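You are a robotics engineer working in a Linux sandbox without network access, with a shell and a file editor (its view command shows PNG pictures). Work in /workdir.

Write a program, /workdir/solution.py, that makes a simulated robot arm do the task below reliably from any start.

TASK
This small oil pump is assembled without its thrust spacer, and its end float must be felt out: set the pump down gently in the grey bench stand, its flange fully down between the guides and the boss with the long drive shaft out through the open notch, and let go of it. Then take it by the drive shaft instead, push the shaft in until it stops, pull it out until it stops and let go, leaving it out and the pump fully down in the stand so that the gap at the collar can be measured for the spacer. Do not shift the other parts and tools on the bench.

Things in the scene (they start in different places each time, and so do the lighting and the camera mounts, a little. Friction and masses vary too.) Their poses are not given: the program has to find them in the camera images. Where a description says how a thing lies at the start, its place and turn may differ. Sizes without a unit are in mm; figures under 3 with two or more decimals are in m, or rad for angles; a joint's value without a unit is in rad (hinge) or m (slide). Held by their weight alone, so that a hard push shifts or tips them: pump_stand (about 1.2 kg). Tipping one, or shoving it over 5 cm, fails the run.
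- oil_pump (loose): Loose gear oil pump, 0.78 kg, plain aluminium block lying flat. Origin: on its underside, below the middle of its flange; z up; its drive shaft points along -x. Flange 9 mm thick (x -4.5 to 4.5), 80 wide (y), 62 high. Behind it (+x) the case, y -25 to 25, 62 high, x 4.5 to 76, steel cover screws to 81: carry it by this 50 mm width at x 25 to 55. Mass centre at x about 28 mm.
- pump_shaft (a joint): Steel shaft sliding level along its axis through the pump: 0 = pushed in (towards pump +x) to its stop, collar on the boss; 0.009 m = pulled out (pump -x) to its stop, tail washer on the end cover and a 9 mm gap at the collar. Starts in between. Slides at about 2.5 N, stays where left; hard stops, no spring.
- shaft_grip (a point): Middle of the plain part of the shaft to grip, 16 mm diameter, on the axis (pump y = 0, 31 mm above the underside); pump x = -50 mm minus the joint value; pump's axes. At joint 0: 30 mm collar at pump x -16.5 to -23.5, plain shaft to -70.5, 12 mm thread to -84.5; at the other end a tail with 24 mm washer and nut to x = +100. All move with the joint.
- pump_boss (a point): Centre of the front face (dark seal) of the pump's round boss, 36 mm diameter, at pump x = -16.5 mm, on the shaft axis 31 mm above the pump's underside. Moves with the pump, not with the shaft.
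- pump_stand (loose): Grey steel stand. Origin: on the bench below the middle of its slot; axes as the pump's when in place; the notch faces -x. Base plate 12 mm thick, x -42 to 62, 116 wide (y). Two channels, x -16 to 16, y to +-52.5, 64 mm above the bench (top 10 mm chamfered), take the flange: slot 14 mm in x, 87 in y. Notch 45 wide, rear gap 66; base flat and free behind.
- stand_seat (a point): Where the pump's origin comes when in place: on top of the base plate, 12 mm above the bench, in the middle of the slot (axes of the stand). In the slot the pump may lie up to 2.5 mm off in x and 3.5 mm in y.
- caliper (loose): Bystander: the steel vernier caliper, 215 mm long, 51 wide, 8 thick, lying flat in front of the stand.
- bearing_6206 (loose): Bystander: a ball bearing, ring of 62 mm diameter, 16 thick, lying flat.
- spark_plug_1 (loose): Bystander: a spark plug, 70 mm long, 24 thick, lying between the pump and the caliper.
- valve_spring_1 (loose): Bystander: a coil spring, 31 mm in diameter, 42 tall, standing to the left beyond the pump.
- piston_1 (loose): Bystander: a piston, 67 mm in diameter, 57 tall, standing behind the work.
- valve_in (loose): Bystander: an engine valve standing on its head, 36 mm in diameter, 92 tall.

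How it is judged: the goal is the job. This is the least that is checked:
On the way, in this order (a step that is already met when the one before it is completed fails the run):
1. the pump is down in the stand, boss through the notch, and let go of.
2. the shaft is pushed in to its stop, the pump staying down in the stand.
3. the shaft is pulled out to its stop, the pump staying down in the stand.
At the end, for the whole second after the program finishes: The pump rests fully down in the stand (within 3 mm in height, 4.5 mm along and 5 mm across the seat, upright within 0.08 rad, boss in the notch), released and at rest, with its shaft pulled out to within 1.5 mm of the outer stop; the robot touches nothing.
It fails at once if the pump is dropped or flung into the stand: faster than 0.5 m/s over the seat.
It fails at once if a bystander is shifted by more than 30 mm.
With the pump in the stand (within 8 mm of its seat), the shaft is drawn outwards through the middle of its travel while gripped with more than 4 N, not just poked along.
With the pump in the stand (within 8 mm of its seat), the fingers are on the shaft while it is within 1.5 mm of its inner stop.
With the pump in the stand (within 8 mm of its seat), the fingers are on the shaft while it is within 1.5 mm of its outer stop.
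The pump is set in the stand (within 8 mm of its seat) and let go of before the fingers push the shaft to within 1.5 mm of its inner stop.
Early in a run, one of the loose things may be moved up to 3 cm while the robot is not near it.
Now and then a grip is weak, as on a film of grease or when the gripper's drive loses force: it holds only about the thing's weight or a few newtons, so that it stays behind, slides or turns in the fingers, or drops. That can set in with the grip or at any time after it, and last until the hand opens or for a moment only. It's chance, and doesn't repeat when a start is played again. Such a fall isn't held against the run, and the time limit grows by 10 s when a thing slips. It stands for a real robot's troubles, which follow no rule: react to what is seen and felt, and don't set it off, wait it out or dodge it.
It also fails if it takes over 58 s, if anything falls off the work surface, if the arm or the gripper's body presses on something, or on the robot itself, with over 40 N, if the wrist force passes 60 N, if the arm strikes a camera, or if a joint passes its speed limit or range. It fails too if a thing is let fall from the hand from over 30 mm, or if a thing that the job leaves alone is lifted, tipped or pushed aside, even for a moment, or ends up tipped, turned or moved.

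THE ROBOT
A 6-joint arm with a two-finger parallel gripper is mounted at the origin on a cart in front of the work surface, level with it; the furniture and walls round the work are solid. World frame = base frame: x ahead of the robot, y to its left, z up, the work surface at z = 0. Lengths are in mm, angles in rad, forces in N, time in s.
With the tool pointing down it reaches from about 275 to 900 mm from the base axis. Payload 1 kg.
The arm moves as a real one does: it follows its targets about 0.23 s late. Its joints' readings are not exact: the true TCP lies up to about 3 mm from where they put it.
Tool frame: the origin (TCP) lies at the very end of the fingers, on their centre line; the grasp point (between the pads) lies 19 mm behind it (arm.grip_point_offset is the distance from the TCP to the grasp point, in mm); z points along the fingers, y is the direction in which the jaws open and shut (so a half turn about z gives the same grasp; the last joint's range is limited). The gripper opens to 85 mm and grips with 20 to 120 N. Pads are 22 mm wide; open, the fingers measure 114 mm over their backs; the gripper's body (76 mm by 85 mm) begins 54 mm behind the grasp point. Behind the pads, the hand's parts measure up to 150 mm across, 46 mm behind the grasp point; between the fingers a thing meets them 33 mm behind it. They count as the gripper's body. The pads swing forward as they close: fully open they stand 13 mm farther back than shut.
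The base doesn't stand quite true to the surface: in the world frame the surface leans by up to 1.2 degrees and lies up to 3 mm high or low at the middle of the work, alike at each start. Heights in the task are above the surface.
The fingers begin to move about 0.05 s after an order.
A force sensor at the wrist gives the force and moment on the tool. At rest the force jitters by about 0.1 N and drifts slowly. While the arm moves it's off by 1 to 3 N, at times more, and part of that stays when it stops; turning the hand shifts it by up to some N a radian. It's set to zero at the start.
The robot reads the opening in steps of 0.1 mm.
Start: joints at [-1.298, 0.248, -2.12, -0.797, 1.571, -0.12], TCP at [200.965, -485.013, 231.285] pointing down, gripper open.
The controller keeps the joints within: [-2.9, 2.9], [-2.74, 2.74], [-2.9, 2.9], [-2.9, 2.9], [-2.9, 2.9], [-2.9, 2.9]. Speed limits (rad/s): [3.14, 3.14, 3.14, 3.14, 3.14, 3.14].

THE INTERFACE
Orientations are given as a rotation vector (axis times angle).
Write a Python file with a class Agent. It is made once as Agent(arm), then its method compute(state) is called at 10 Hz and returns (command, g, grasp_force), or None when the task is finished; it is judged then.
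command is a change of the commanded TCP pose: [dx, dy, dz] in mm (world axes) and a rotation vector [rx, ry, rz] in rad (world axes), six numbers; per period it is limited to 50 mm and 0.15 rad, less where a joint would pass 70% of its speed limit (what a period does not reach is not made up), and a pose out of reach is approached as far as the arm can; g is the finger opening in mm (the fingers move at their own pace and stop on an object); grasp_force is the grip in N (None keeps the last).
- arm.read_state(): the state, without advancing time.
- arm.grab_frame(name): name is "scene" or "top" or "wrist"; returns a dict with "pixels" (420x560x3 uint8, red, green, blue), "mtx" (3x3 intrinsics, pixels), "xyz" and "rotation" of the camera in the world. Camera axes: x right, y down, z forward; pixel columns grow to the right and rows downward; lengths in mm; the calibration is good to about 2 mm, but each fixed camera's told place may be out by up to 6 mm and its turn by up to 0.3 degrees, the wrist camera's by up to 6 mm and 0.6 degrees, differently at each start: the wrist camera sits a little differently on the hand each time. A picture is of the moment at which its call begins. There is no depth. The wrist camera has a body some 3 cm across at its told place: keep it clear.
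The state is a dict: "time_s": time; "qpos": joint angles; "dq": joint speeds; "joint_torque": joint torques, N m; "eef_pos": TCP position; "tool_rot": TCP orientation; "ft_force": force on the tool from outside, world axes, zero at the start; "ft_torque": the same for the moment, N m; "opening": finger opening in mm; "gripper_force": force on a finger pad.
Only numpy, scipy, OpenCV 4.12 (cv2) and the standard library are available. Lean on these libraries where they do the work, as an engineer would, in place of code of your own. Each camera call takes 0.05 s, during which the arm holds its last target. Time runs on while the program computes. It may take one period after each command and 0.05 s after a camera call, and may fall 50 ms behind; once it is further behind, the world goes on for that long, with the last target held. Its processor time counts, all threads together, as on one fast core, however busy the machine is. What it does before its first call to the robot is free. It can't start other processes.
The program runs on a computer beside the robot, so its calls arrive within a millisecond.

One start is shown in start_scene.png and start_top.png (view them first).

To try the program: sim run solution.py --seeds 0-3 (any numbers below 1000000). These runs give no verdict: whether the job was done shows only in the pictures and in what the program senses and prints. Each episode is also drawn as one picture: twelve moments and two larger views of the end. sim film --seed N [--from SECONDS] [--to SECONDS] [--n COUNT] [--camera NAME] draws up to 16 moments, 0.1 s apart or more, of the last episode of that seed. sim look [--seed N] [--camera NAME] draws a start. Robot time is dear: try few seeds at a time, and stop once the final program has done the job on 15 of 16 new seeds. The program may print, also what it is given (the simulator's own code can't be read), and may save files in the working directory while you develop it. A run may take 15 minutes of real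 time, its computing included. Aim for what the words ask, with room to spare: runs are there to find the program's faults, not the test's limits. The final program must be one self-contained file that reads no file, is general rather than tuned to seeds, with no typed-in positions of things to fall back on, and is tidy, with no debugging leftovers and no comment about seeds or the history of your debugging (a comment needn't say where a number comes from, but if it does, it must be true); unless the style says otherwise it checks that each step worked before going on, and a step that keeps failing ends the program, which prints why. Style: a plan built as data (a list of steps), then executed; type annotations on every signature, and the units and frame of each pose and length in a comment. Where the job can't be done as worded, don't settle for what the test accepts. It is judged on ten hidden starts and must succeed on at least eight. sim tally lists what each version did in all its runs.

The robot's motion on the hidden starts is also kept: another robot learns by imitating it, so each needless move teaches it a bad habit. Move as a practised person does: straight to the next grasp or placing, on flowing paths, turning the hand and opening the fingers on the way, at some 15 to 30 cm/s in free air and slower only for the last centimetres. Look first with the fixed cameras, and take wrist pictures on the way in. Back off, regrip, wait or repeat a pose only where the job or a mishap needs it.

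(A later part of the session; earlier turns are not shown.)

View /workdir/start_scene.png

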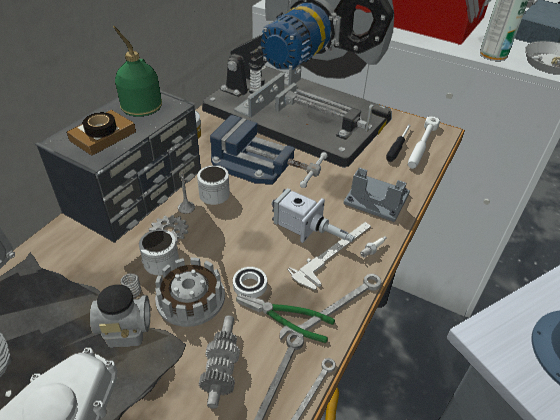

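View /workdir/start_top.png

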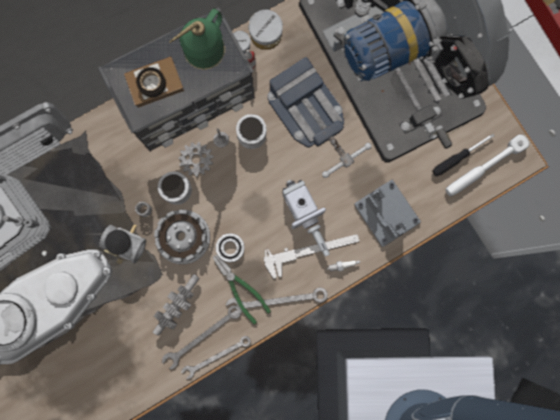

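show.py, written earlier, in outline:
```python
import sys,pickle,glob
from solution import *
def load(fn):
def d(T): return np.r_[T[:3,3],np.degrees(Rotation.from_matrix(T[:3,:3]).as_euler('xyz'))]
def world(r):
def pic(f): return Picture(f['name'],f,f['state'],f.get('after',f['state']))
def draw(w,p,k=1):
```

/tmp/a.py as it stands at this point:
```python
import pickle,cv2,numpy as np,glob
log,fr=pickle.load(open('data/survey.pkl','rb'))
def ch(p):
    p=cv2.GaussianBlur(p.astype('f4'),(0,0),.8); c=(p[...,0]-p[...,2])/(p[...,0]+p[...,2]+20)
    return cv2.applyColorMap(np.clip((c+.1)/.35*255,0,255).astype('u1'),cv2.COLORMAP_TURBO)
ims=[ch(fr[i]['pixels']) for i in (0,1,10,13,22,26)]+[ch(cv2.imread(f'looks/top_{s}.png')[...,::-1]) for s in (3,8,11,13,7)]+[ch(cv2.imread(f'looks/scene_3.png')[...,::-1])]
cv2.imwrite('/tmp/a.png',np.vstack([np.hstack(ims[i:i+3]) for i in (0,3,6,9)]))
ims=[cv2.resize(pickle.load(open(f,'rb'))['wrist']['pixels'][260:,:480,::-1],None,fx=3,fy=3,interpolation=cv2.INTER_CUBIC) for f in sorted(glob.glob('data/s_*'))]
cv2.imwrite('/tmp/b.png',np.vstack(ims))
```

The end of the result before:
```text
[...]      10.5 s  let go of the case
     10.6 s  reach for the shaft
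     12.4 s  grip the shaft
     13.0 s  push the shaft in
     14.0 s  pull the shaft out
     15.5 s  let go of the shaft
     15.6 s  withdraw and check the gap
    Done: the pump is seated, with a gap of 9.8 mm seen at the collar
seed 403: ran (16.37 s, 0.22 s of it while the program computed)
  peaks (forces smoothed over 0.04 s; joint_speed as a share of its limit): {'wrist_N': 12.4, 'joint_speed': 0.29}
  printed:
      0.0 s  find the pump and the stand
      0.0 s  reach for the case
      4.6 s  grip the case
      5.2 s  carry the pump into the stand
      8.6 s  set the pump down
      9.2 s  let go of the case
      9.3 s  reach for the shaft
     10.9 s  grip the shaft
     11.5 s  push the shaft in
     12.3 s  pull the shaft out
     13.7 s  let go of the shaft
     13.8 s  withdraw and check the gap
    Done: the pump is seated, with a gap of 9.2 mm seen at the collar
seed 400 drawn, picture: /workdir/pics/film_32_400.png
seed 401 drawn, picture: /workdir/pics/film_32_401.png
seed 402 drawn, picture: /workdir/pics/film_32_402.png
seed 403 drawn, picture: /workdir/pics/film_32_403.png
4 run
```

```bash
cd /workdir && sim run solution.py --seeds 404-407 | grep -E 'seed|peaks|could|Done|Giving|Error|fail'
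```

```text
seed 404: ran (17.95 s, 0.3 s of it while the program computed)
  peaks (forces smoothed over 0.04 s; joint_speed as a share of its limit): {'wrist_N': 9.13, 'joint_speed': 0.53}
    Done: the pump is seated, with a gap of 8.8 mm seen at the collar
seed 405: ran (17.03 s, 0.48 s of it while the program computed)
  peaks (forces smoothed over 0.04 s; joint_speed as a share of its limit): {'wrist_N': 10.39, 'joint_speed': 0.26}
    Done: the pump is seated, with a gap of 9.1 mm seen at the collar
seed 406: ran (18.52 s, 0.57 s of it while the program computed)
  peaks (forces smoothed over 0.04 s; joint_speed as a share of its limit): {'wrist_N': 10.99, 'joint_speed': 0.36}
    Done: the pump is seated, with a gap of 9.4 mm seen at the collar
seed 407: ran (17.44 s, 0.24 s of it while the program computed)
  peaks (forces smoothed over 0.04 s; joint_speed as a share of its limit): {'wrist_N': 10.02, 'joint_speed': 0.32}
    Done: the pump is seated, with a gap of 9.1 mm seen at the collar
seed 404 drawn, picture: /workdir/pics/film_36_404.png
seed 405 drawn, picture: /workdir/pics/film_36_405.png
seed 406 drawn, picture: /workdir/pics/film_36_406.png
seed 407 drawn, picture: /workdir/pics/film_36_407.png
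```

```bash
cd /workdir && sim run solution.py --seeds 408-411 | grep -E 'seed|peaks|could|Done|Giving|Error|fail'
```

```text
seed 408: ran (17.72 s, 0.23 s of it while the program computed)
  peaks (forces smoothed over 0.04 s; joint_speed as a share of its limit): {'wrist_N': 9.71, 'joint_speed': 0.36}
    Done: the pump is seated, with a gap of 9.4 mm seen at the collar
seed 409: ran (16.73 s, 0.28 s of it while the program computed)
  peaks (forces smoothed over 0.04 s; joint_speed as a share of its limit): {'wrist_N': 12.89, 'joint_speed': 0.52}
    Done: the pump is seated, with a gap of 9.3 mm seen at the collar
seed 410: ran (16.74 s, 0.39 s of it while the program computed)
  peaks (forces smoothed over 0.04 s; joint_speed as a share of its limit): {'wrist_N': 10.46, 'joint_speed': 0.37}
    Done: the pump is seated, with a gap of 9.5 mm seen at the collar
seed 411: ran (17.39 s, 0.29 s of it while the program computed)
  peaks (forces smoothed over 0.04 s; joint_speed as a share of its limit): {'wrist_N': 12.68, 'joint_speed': 0.34}
    Done: the pump is seated, with a gap of 9.2 mm seen at the collar
seed 408 drawn, picture: /workdir/pics/film_40_408.png
seed 409 drawn, picture: /workdir/pics/film_40_409.png
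seed 410 drawn, picture: /workdir/pics/film_40_410.png
seed 411 drawn, picture: /workdir/pics/film_40_411.png
```

```bash
cd /workdir && sim run solution.py --seeds 412-415 | grep -E 'seed|peaks|could|Done|Giving|Error|fail'; sim tally | tail -3; python - <<'E'
import cv2,glob,numpy as np
ims=[]
for s in range(400,416):
    im=cv2.imread(glob.glob(f'/workdir/pics/film_*_{s}.png')[0])[675:,:600]
    ims.append(cv2.putText(cv2.resize(im,(480,360),interpolation=cv2.INTER_AREA),str(s),(400,25),0,.8,(0,0,255),2))
cv2.imwrite('/tmp/a.png',np.vstack([np.hstack(ims[i:i+4]) for i in range(0,16,4)]))
E
```

View /tmp/a.png

```text
seed 412: ran (16.98 s, 0.23 s of it while the program computed)
  peaks (forces smoothed over 0.04 s; joint_speed as a share of its limit): {'wrist_N': 9.55, 'joint_speed': 0.34}
    Done: the pump is seated, with a gap of 9.3 mm seen at the collar
seed 413: ran (18.03 s, 0.23 s of it while the program computed)
  peaks (forces smoothed over 0.04 s; joint_speed as a share of its limit): {'wrist_N': 9.29, 'joint_speed': 0.32}
    Done: the pump is seated, with a gap of 9.7 mm seen at the collar
seed 414: ran (24.91 s, 0.46 s of it while the program computed)
  peaks (forces smoothed over 0.04 s; joint_speed as a share of its limit): {'wrist_N': 8.87, 'joint_speed': 0.37}
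      8.3 s  could not set the pump down: the pump stopped short of the seat
     11.3 s  could not set the pump down: the pump stopped short of the seat
     14.3 s  could not set the pump down: the pump stopped short of the seat
     17.3 s  could not set the pump down: the pump stopped short of the seat
    Giving up: could not set the pump down in 4 tries: the pump stopped short of the seat
seed 415: ran (17.68 s, 0.23 s of it while the program computed)
  peaks (forces smoothed over 0.04 s; joint_speed as a share of its limit): {'wrist_N': 10.94, 'joint_speed': 0.38}
    Done: the pump is seated, with a gap of 9.2 mm seen at the collar
seed 412 drawn, picture: /workdir/pics/film_44_412.png
seed 413 drawn, picture: /workdir/pics/film_44_413.png
seed 414 drawn, picture: /workdir/pics/film_44_414.png
seed 415 drawn, picture: /workdir/pics/film_44_415.png
version 10, dev.py: 4 runs, on seeds 13,300-302; peak wrist force 27 N, highest fall 0 mm, largest shift of a thing to be left alone 0 mm
version 11, dev.py: 3 runs, on seeds 310-312; peak wrist force 12 N, highest fall 0 mm, largest shift of a thing to be left alone 0 mm
version 12, solution.py as it stands: 16 runs, on seeds 400-415; peak wrist force 13 N, highest fall 0 mm, largest shift of a thing to be left alone 0 mm
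```

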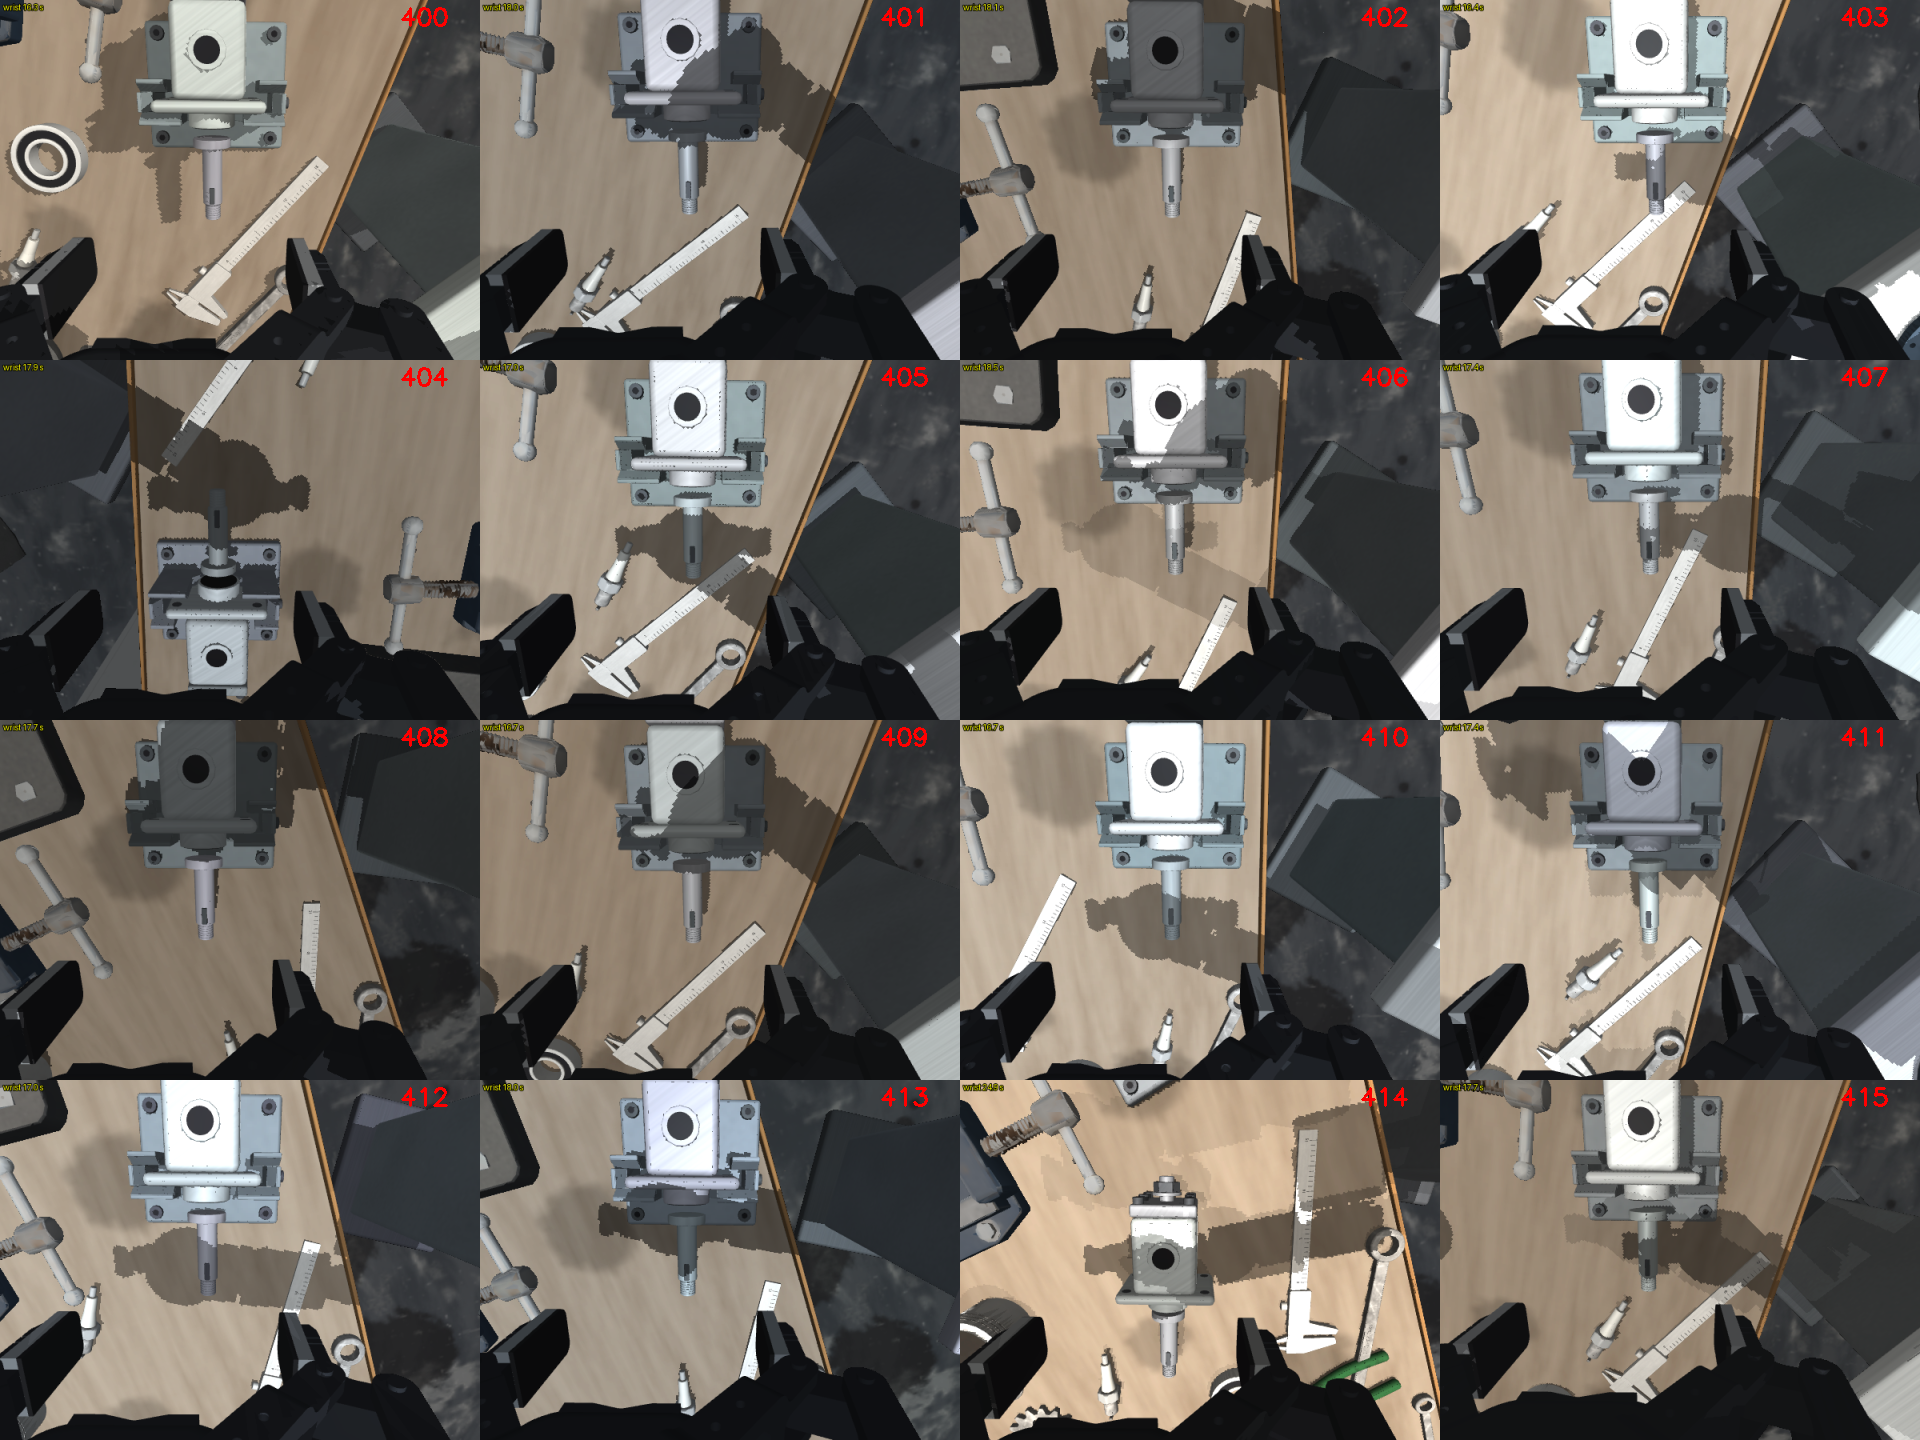

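```bash
cd /workdir && sim film --seed 414 --from 6.6 --to 9 --n 6 --camera wrist; sim film --seed 414 --from 7.8 --to 8.3 --n 2 --camera scene; sim look --seed 414 --camera top
```

```text
picture: /workdir/pics/part_1_414.png
picture: /workdir/pics/part_2_414.png
picture: /workdir/pics/look_419.png
```

View /workdir/pics/part_1_414.png

View /workdir/pics/part_2_414.png

View /workdir/pics/look_419.png

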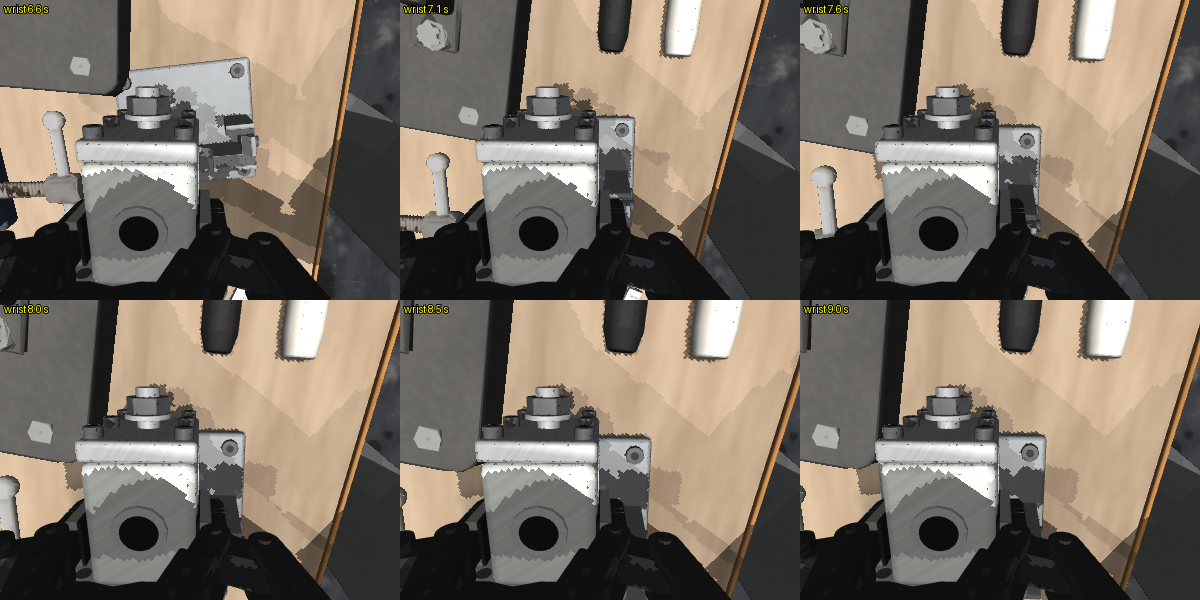

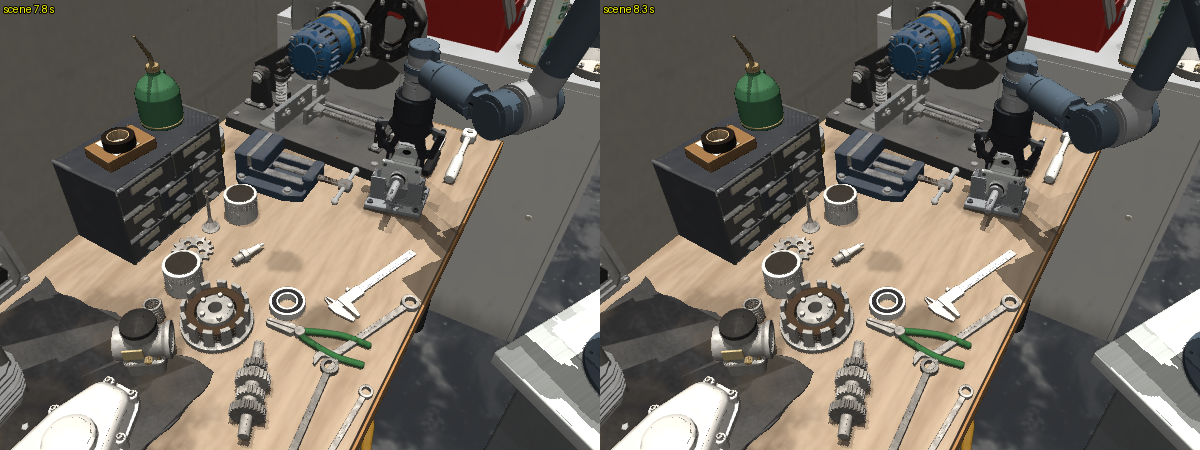

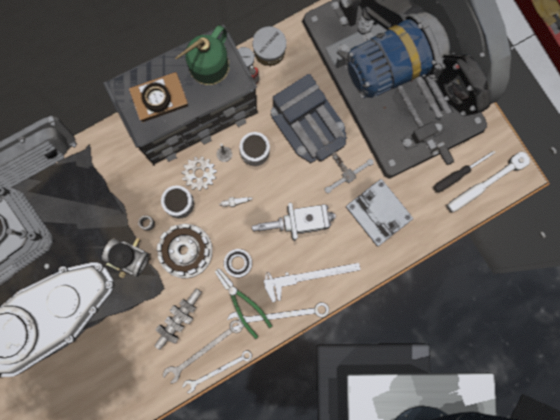

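```bash
cd /workdir && sim run dev.py --seeds 414 | grep -E 'seed|pkl|could|Done|Giving'; p=$(ls -t data | head -1 | sed 's/.*_//;s/.pkl//'); python show.py $p 0 12 | grep -E '^\s+\[|^ ?(7\.[5-9]|8\.|10\.[6-9]|11\.)' | cut -c1-220
```

View /tmp/a.png

```text
seed 414: ran (25.39 s, 0.49 s of it while the program computed)
    /workdir/data/run_1799223858_6680.pkl
      8.8 s  could not set the pump down: the pump stopped short of the seat
     11.8 s  could not set the pump down: the pump stopped short of the seat
     14.8 s  could not set the pump down: the pump stopped short of the seat
     17.8 s  could not set the pump down: the pump stopped short of the seat
    Giving up: could not set the pump down in 4 tries: the pump stopped short of the seat
seed 414 drawn, picture: /workdir/pics/film_45_414.png
       [] 0 pump [484.0 275.4   0.5   0.0   0.0 -82.0] stand [503.1  86.4  -0.6  -0.0  -0.0 -54.6] tr 4.2 dl 0 rel [-165.1   94.0  -10.8    0.0    0.0  -27.4]
       [('stand', 0, 0), ('pump', 0, 0)] 0 pump [484.0 275.4   0.5   0.0   0.0 -82.0] stand [503.1  86.4  -0.6  -0.0  -0.0 -54.6] tr 4.2 dl 0 rel [-165.1   94.0  -10.8    0.0    0.0  -27.4]
       [('stand', 0, 0), ('pump', 0, 0)] 0 pump [484.0 275.4   0.5   0.0   0.0 -82.0] stand [503.1  86.4  -0.6  -0.0  -0.0 -54.6] tr 4.2 dl 0 rel [-165.1   94.0  -10.8    0.0    0.0  -27.4]
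       [('stand', 0, 0), ('pump', 0, 0)] 0 pump [484.0 275.4   0.5   0.0   0.0 -82.0] stand [503.1  86.4  -0.6  -0.0  -0.0 -54.6] tr 4.2 dl 0 rel [-165.1   94.0  -10.8    0.0    0.0  -27.4]
       [('stand', 0, 0), ('pump', 0, 0)] 0 pump [484.0 275.4   0.5   0.0   0.0 -82.0] stand [503.1  86.4  -0.6  -0.0  -0.0 -54.6] tr 4.2 dl 0 rel [-165.1   94.0  -10.8    0.0    0.0  -27.4]
       [('stand', 0, 0), ('pump', 0, 0)] 0 pump [484.0 275.4   0.5   0.0   0.0 -82.0] stand [503.1  86.4  -0.6  -0.0  -0.0 -54.6] tr 4.2 dl 0 rel [-165.1   94.0  -10.8    0.0    0.0  -27.4]
       [('stand', 51, 53), ('pump', 0, 0)] 0 pump [484.0 275.4   0.5   0.0   0.0 -82.0] stand [518.1  65.8  -0.0  -0.0  -0.0 -54.1] tr 4.2 dl -2 rel [-189.7   95.4  -11.4    0.0    0.0  -27.9]
       [('stand', 0, 0), ('pump', 44, 45)] 0 pump [483.6 276.4   0.7   0.0   0.0 -82.0] stand [518.0  65.0  -0.1  -0.0  -0.0 -54.1] tr 4.2 dl 0 rel [-191.4   96.3  -11.1    0.0    0.0  -27.9]
       [('stand', 0, 0), ('pump', 85, 89)] 0 pump [483.3 276.7  -0.3   0.0   0.1 -82.0] stand [517.5  64.3  -0.0  -0.0  -0.0 -54.0] tr 4.5 dl 3 rel [-191.9   97.2  -12.2    0.1    0.1  -28.1]
       [('stand', 0, 0), ('pump', 142, 149)] 0 pump [482.6 277.0  -0.5   0.1   0.2 -82.0] stand [516.9  64.3   0.0  -0.0  -0.0 -53.8] tr 4.7 dl 5 rel [-191.9   97.9  -12.5    0.1    0.2  -28.2]
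       [('stand', 35, 35), ('pump', 195, 211)] 0 pump [483.0 277.7  -0.7   0.0   0.3 -82.0] stand [517.3  65.7  -0.7  -0.0   0.0 -53.5] tr 4.5 dl 1 rel [-190.8   98.6  -11.9    0.0    0.3  -28.5]
       [('stand', 0, 0), ('pump', 199, 216)] 0 pump [483.2 277.7  -0.7  -0.1   0.4 -82.0] stand [517.6  65.6  -0.6  -0.0  -0.0 -53.4] tr 4.4 dl 1 rel [-190.8   98.8  -12.0   -0.0    0.4  -28.5]
       [('stand', 0, 0), ('pump', 188, 208)] 0 pump [483.5 277.7  -0.6  -0.1   0.6 -81.8] stand [517.9  65.5  -0.5  -0.0  -0.0 -53.4] tr 4.3 dl 1 rel [-190.8   99.0  -12.0   -0.0    0.6  -28.4]
       [('stand', 58, 68)] 0 pump [-30.7   0.0  21.6 180.0  -0.6   0.0] stand [520.6  67.8  -0.4  -0.1  -0.0 -49.8] tr 4.3 dl 1 rel [-183.8  107.9  -12.1    0.2    0.6  -32.0]
       [('stand', 0, 0), ('pump', 145, 166)] 0 pump [-30.9  -0.0  21.8 179.9  -0.8  -0.1] stand [520.7  67.8  -0.4  -0.1  -0.0 -49.8] tr 4.3 dl 1 rel [-184.0  107.9  -12.3    0.1    0.9  -31.9]
       [('stand', 0, 0), ('pump', 143, 167)] 0 pump [-30.9   0.0  21.9 179.8  -0.8  -0.2] stand [520.8  67.8  -0.4  -0.1  -0.0 -49.8] tr 4.3 dl 1 rel [-184.5  106.5    5.2   -0.4    0.8  -31.9]
       [('stand', 0, 0), ('pump', 138, 167)] 0 pump [-30.9   0.0  21.9 179.8  -0.8  -0.2] stand [520.8  67.8  -0.4  -0.1  -0.0 -49.8] tr 4.3 dl 1 rel [-176.5  102.7   57.5   -0.1    0.9  -30.0]
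       [('stand', 0, 0), ('pump', 128, 161)] 0 pump [-30.8   0.0  22.0 179.8  -0.7  -0.2] stand [520.9  67.8  -0.3  -0.1  -0.0 -49.8] tr 4.3 dl 1 rel [-127.8   73.1   69.4   -0.4    0.8  -21.3]
       [('stand', 0, 0), ('pump', 84, 99)] 0 pump [-30.9   0.0  22.0 179.8  -0.8  -0.2] stand [520.9  67.8  -0.3  -0.1  -0.0 -49.8] tr 4.3 dl 1 rel [-47.2  24.2  69.4  -0.5   1.0  -7.2]
       [('stand', 57, 79), ('pump', 100, 107)] 0 pump [-30.9  -0.0  22.1 179.8  -0.8  -0.3] stand [519.3  66.6   0.6  -0.2  -0.1 -53.1] tr 4.3 dl 2 rel [-9.0  4.0 70.2 -0.1  1.0  2.3]
       [('stand', 0, 0), ('pump', 109, 125)] 0 pump [-30.9  -0.0  22.2 179.8  -0.8  -0.3] stand [519.3  66.6   0.6  -0.2  -0.1 -53.1] tr 4.3 dl 2 rel [-0.6  1.0 65.3 -0.1  0.9  1.4]
 7.52 [537.5  42.5 100.4]  -53 e [  0.3  -0.2 -16.5] F [-0.6 -0.7 -7.7] My -0.07 o 49.2 g 79 
 7.62 [539.5  42.3  99.6]  -53 e [ -1.1  -1.7 -20.8] F [ 0.9  0.5 -5.5] My 0.09 o 49.2 g 79 
 7.72 [538.2  42.3  92.6]  -53 e [ -0.4  -0.6 -18.7] F [-0.9 -0.4 -6.8] My 0.02 o 49.2 g 79 
 7.82 [537.2  42.2  85.3]  -53 e [  0.2   0.2 -16.5] F [-0.5  0.3 -7.7] My 0.02 o 49.2 g 79 
 7.92 [537.9  42.0  80.2]  -53 e [ -0.3  -0.2 -16.3] F [ 0.8  0.2 -6.5] My 0.09 o 49.2 g 79 
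 8.02 [537.8  42.1  74.9]  -53 e [ -0.3  -0.1 -16.0] F [ 0.8 -0.0 -6.6] My 0.08 o 49.2 g 79 
 8.12 [537.7  42.1  69.8]  -53 e [ -0.2  -0.1 -15.9] F [ 0.1  0.3 -6.9] My 0.10 o 49.2 g 79 
 8.22 [537.7  42.1  64.8]  -53 e [ -0.2  -0.1 -15.9] F [ 0.6 -0.2 -7.1] My 0.09 o 49.2 g 79 
 8.32 [537.7  42.0  59.8]  -53 e [ -0.2  -0.0 -15.9] F [ 0.8  0.3 -6.8] My 0.10 o 49.2 g 79 
 8.42 [537.5  41.9  54.7]  -53 e [ -0.2   0.2 -15.8] F [ 0.9  0.5 -6.8] My 0.14 o 49.2 g 79 
 8.52 [537.3  41.8  49.6]  -53 e [ -0.2   0.4 -12.4] F [ 0.3  0.0 -6.3] My 0.25 o 49.2 g 79 
 8.62 [536.9  41.6  44.5]  -53 e [-0.1  0.8 -8.1] F [ 1.6  0.3 -6.2] My 0.37 o 49.2 g 79 
 8.72 [536.4  41.3  40.2]  -53 e [-0.0  1.4 -4.6] F [ 3.0 -0.6 -7.2] My 0.52 o 49.2 g 79 
 8.82 [537.6  42.1  39.0]  -53 e [-0.1 -0.0  0.0] F [ 0.7 -0.3 -1.0] My -0.06 o 49.2 g 79 
 8.92 [538.7  42.3  38.6]  -53 e [-0.6 -1.1  0.4] F [ 0.1 -1.1  4.7] My -0.50 o 49.2 g 80 
       [('stand', 59, 78)] 0 pump [-30.9  -0.0  22.2 179.8  -0.8  -0.3] stand [519.2  66.6   0.5  -0.3  -0.1 -53.0] tr 4.3 dl 1 rel [-1.5 -1.6 67.7 -0.1  1.1 -0.1]
       [('stand', 51, 66), ('pump', 114, 127)] 0 pump [-30.8  -0.0  22.2 179.8  -0.7  -0.3] stand [518.7  66.1   0.6  -0.2  -0.1 -52.9] tr 4.3 dl 1 rel [-1.1 -0.4 69.3 -0.1  1.0 -0.2]
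10.62 [538.3  42.2  95.7]  -53 e [ -0.5  -1.3 -17.1] F [ 0.0  0.3 -6.5] My 0.02 o 49.2 g 79 
10.72 [538.4  42.3  90.4]  -53 e [ -0.5  -1.4 -16.8] F [ 0.6  0.3 -5.9] My 0.04 o 49.2 g 79 
10.82 [537.6  42.2  84.7]  -53 e [ -0.1  -0.8 -16.1] F [ 0.1  0.3 -6.7] My 0.01 o 49.2 g 79 
10.92 [537.6  42.0  79.7]  -53 e [ -0.2  -0.6 -16.1] F [-0.2  0.4 -6.0] My 0.09 o 49.2 g 79 
11.02 [537.4  41.9  74.5]  -53 e [ -0.2  -0.3 -16.0] F [ 0.3  0.4 -7.0] My 0.07 o 49.2 g 79 
11.12 [537.2  41.8  69.5]  -53 e [ -0.2  -0.2 -15.9] F [ 0.0  0.6 -6.9] My 0.06 o 49.2 g 78 
11.22 [537.2  41.8  64.5]  -53 e [ -0.2  -0.1 -15.9] F [-0.2  0.5 -6.3] My 0.07 o 49.2 g 78 
11.32 [537.2  41.7  59.4]  -53 e [ -0.2  -0.1 -15.9] F [ 0.1 -0.2 -6.7] My 0.08 o 49.2 g 78 
11.42 [537.0  41.6  54.4]  -53 e [ -0.2   0.1 -15.8] F [ 0.3  0.3 -6.9] My 0.12 o 49.2 g 78 
11.52 [536.7  41.5  49.3]  -53 e [ -0.1   0.4 -12.1] F [ 1.2 -0.1 -6.5] My 0.20 o 49.2 g 78 
11.62 [536.4  41.3  44.2]  -53 e [-0.1  0.7 -7.8] F [ 1.8  0.3 -6.6] My 0.32 o 49.2 g 78 
11.72 [535.8  41.0  40.0]  -53 e [ 0.0  1.4 -4.3] F [ 2.9  0.0 -6.9] My 0.48 o 49.2 g 78 
11.82 [537.1  41.7  39.0]  -53 e [-0.2 -0.1 -0.0] F [ 0.2 -0.2  0.4] My -0.18 o 49.2 g 79 
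11.92 [538.2  41.6  38.7]  -53 e [-0.9 -1.0  0.3] F [-0.3 -1.2  5.0] My -0.49 o 49.2 g 80
```

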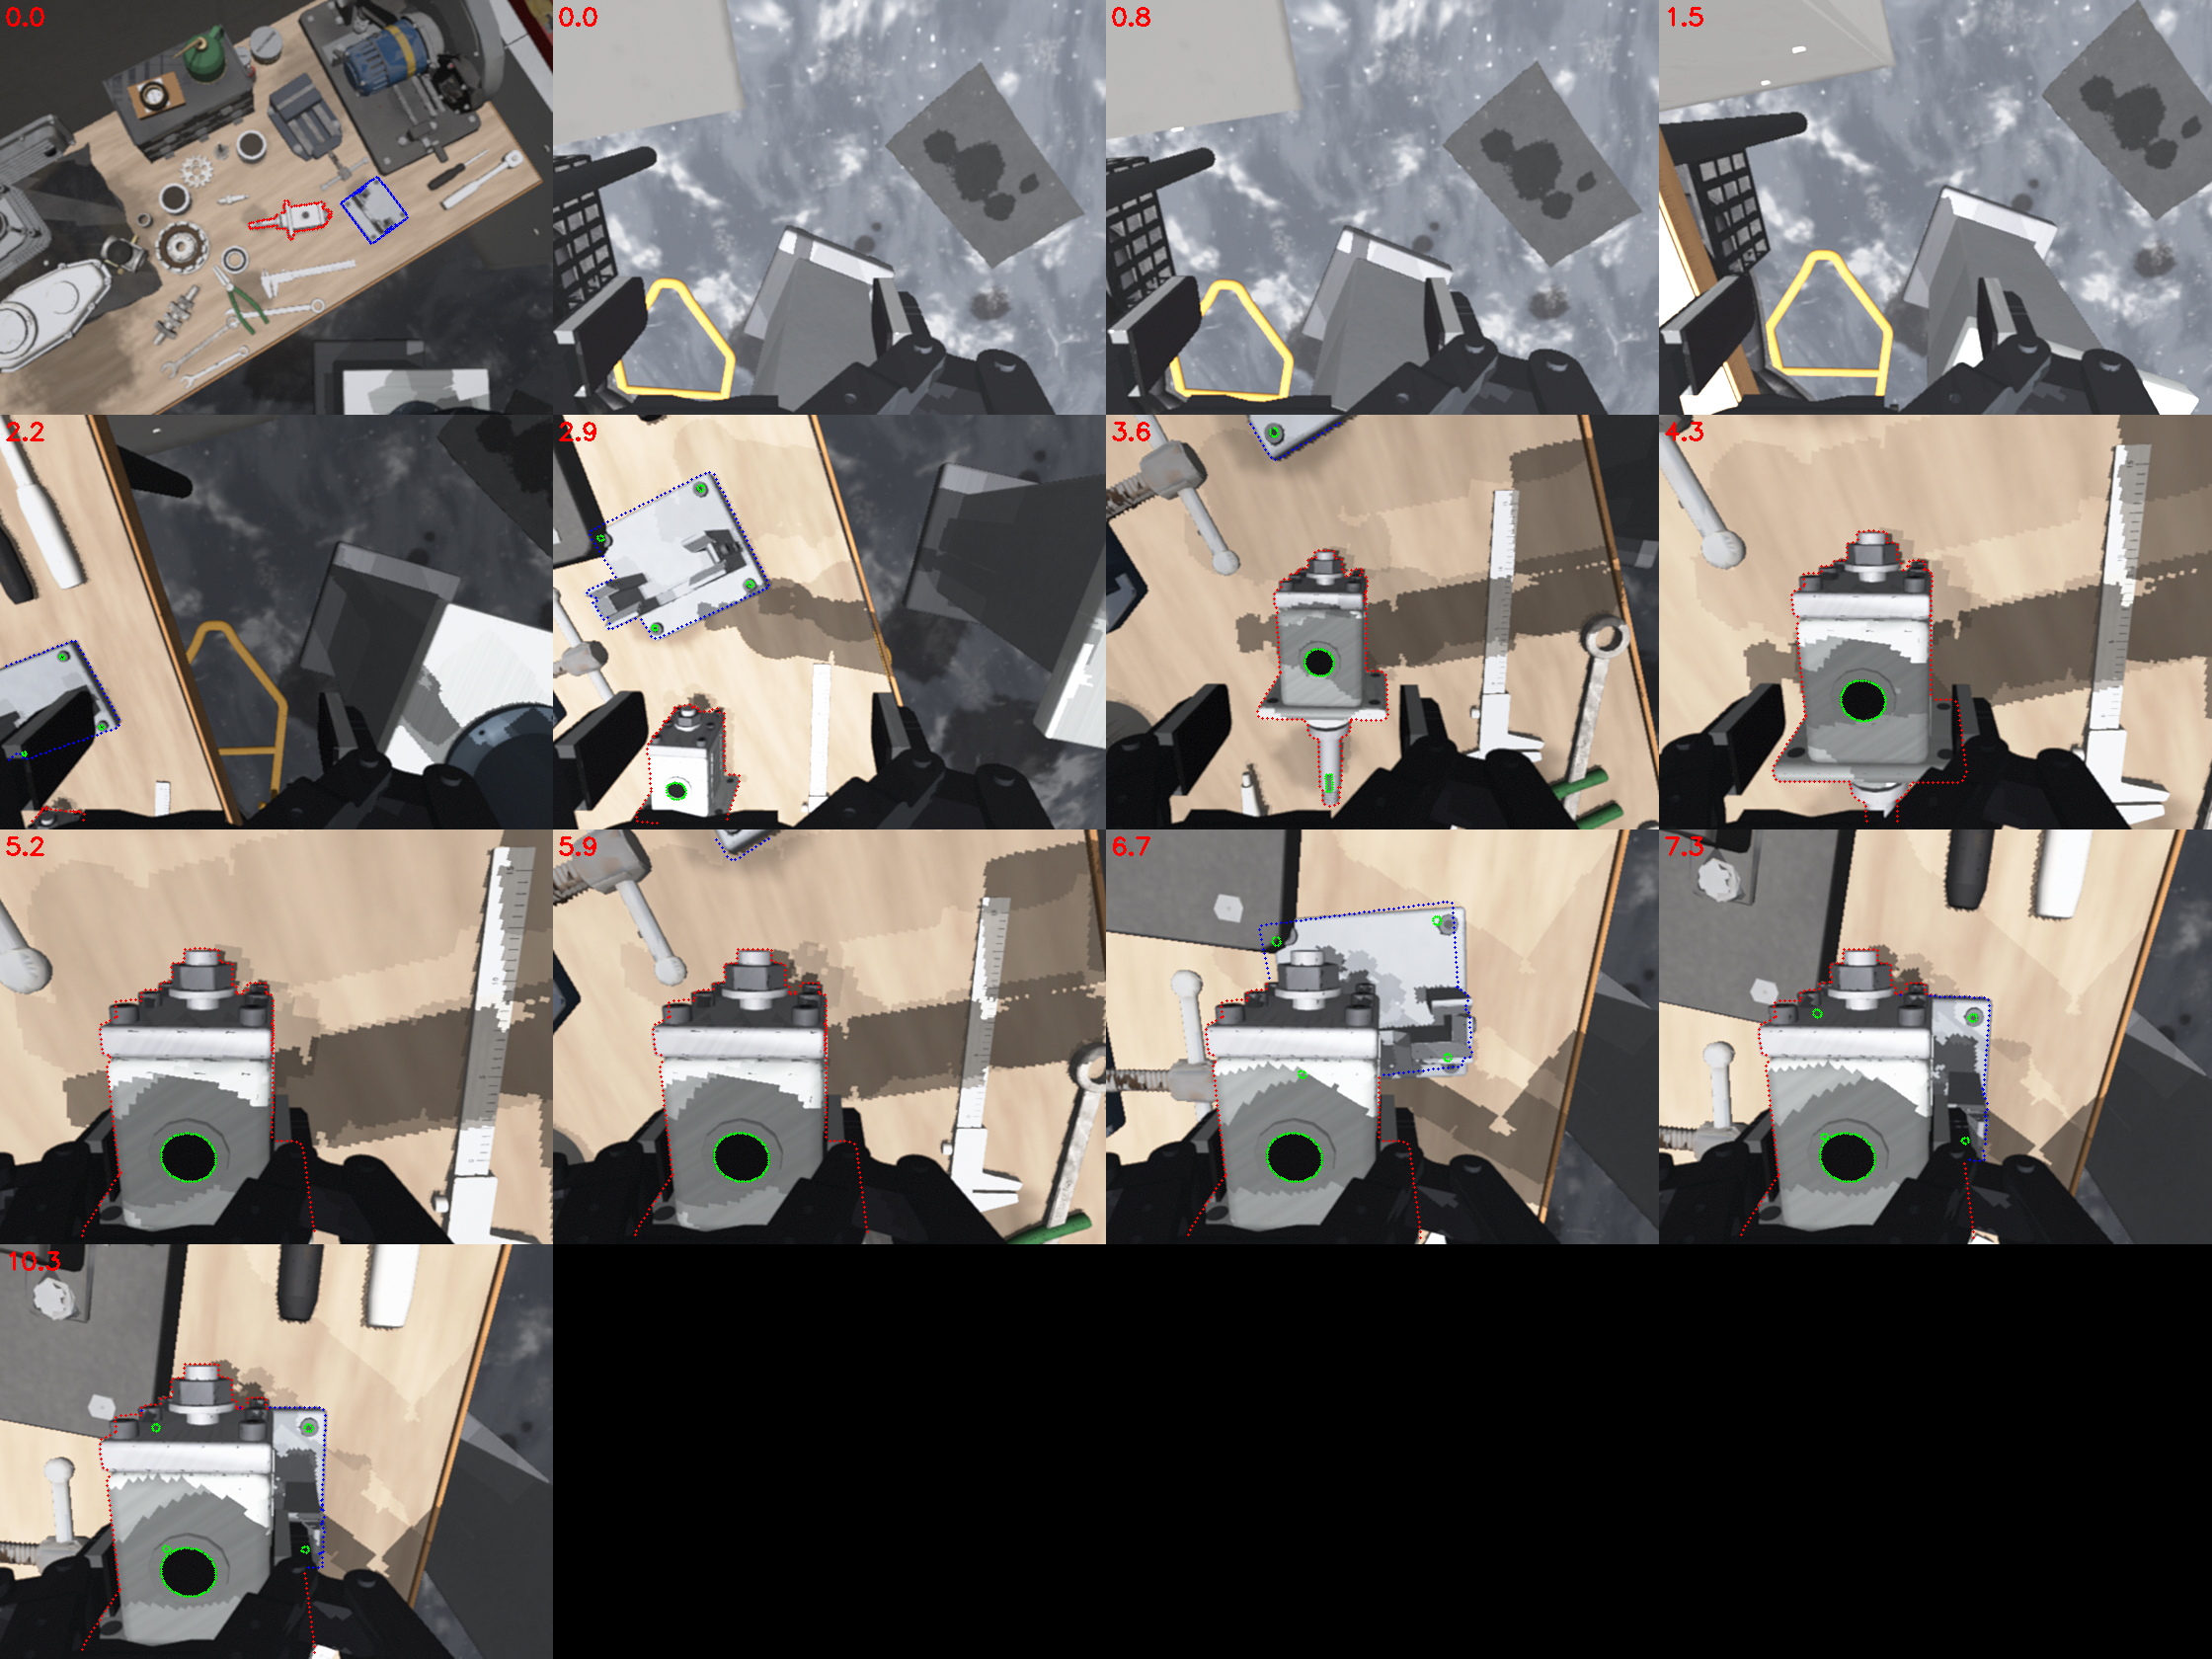

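```bash
cd /workdir && cat > /tmp/s.py <<'E'
import sys; sys.path.insert(0,'/workdir')
from show import *
L=load(sorted(glob.glob('data/run_*'))[-1]);ims=[]
for r in L:
    for f in r['F']:
        t=r['s']['time_s']
        if f['name']=='top' or not(2.4<t<3.3 or 6.5<t<7.2 or (f['name']=='scene' and t<10)):continue
        w=world(r);p=pic(f)
        n,fit=w.supposing('stand',w.poses['stand'],(8,8,5,.1,.1,.1)).fitted(p,'stand',(12,8,5,3,3))
        print('%.1f'%t,f['name'],fit,d(n.poses['stand']))
        c=project(p.mtx,n.view(p,'stand')[:3,3]);k=8 if f['name']=='scene' else 3;h=int(300/k)
        x,y=np.clip(c.astype(int),h,[560-h,420-h])
        ims.append(cv2.resize(draw(n,p,k)[(y-h)*k:(y+h)*k,(x-h)*k:(x+h)*k],(600,600)))
sheet(ims,3)
E
python /tmp/s.py
```

View /tmp/a.png

```text
0.0 scene Fit(count=85, due=89, marks=0) [503.8  86.7  -0.9   1.1  -0.5 -51.8]
2.6 wrist Fit(count=101, due=104, marks=16) [516.9  66.8   0.7  -3.0   3.5 -53.6]
2.9 wrist Fit(count=126, due=139, marks=26) [515.9  65.5   1.8  -3.7   2.7 -53.7]
3.3 wrist Fit(count=96, due=101, marks=21) [515.5  65.7   2.0  -3.8   3.1 -53.6]
5.1 scene Fit(count=52, due=68, marks=0) [520.6  66.8  -0.1  -2.2   0.2 -48.8]
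6.7 wrist Fit(count=116, due=124, marks=26) [517.4  65.9   3.1  -4.0   2.6 -53.2]
7.0 wrist Fit(count=79, due=89, marks=14) [517.4  65.4   1.0  -3.6   0.7 -52.4]
```

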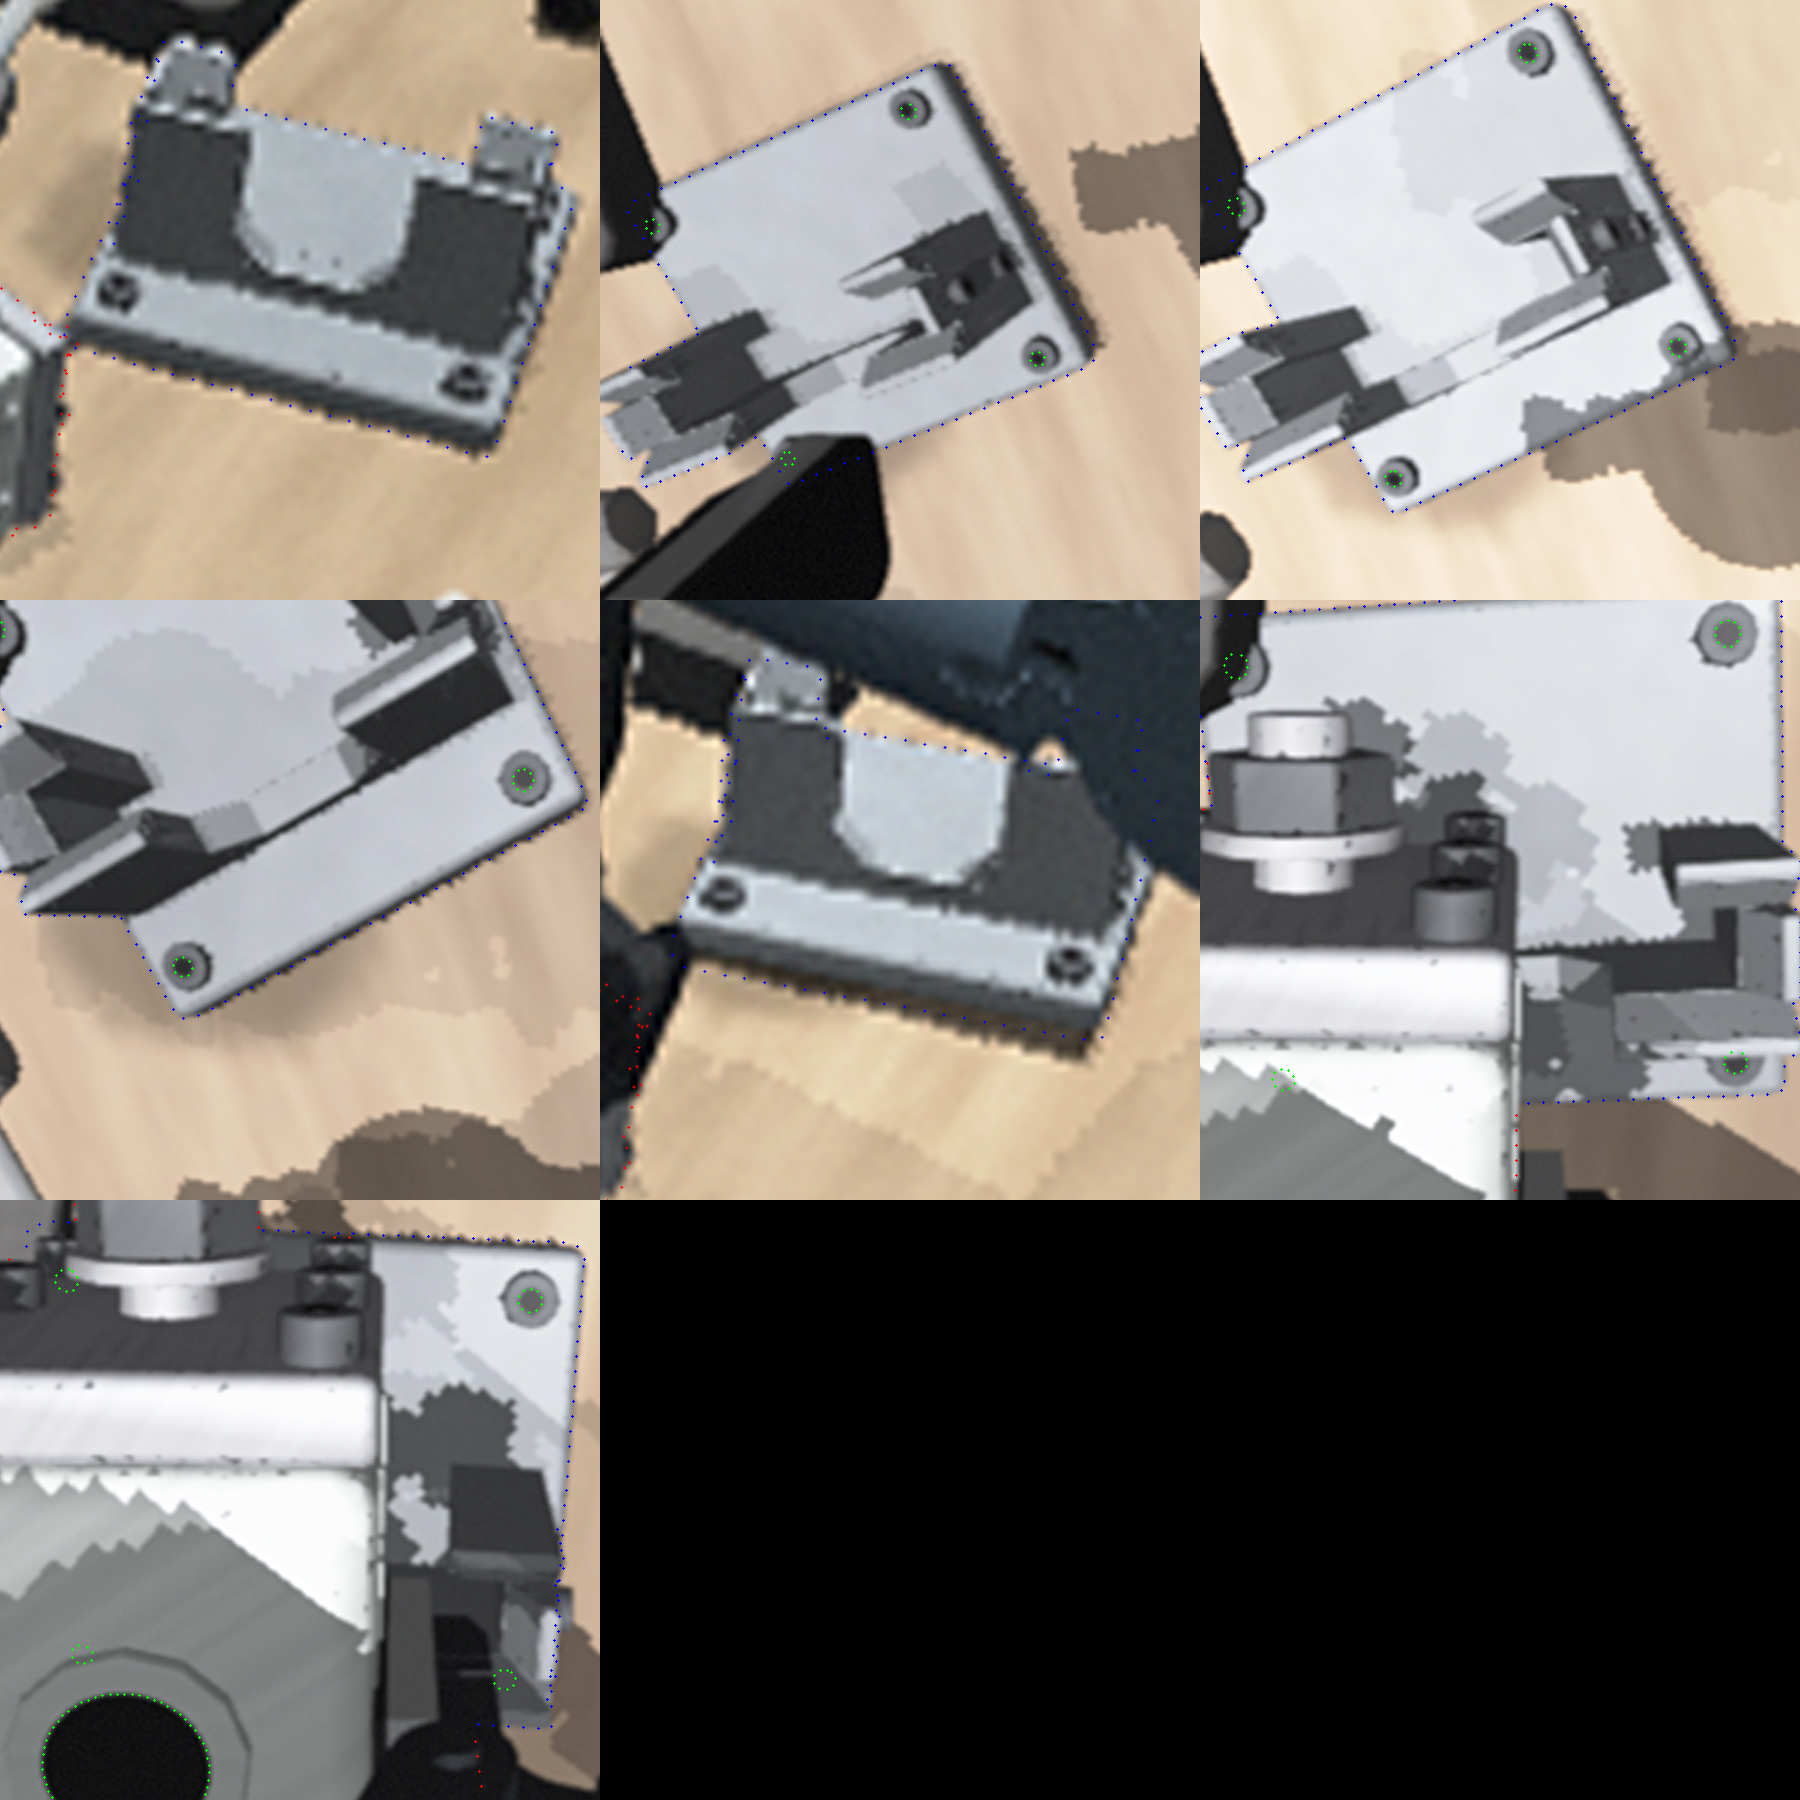

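```bash
cd /workdir && md5sum solution.py && python -m pyflakes solution.py; grep -nE 'seed|debug|open\(|pickle|TODO' solution.py; python - <<'E'
import ast
for n in ast.walk(ast.parse(open('solution.py').read())):
    if isinstance(n,ast.FunctionDef) and (n.returns is None or any(a.annotation is None and a.arg!='self' for a in n.args.args)): print('unannotated',n.name)
E
sim tally | tail -4
```

```text
86f94782f74ca1169675fd173c8a5842  solution.py
version 9, inj.py: 1 runs, on seeds 12; peak wrist force 11 N, highest fall 0 mm, largest shift of a thing to be left alone 0 mm
version 10, dev.py: 4 runs, on seeds 13,300-302; peak wrist force 27 N, highest fall 0 mm, largest shift of a thing to be left alone 0 mm
version 11, dev.py: 4 runs, on seeds 310-312,414; peak wrist force 12 N, highest fall 0 mm, largest shift of a thing to be left alone 0 mm
version 12, solution.py as it stands: 16 runs, on seeds 400-415; peak wrist force 13 N, highest fall 0 mm, largest shift of a thing to be left alone 0 mm
```

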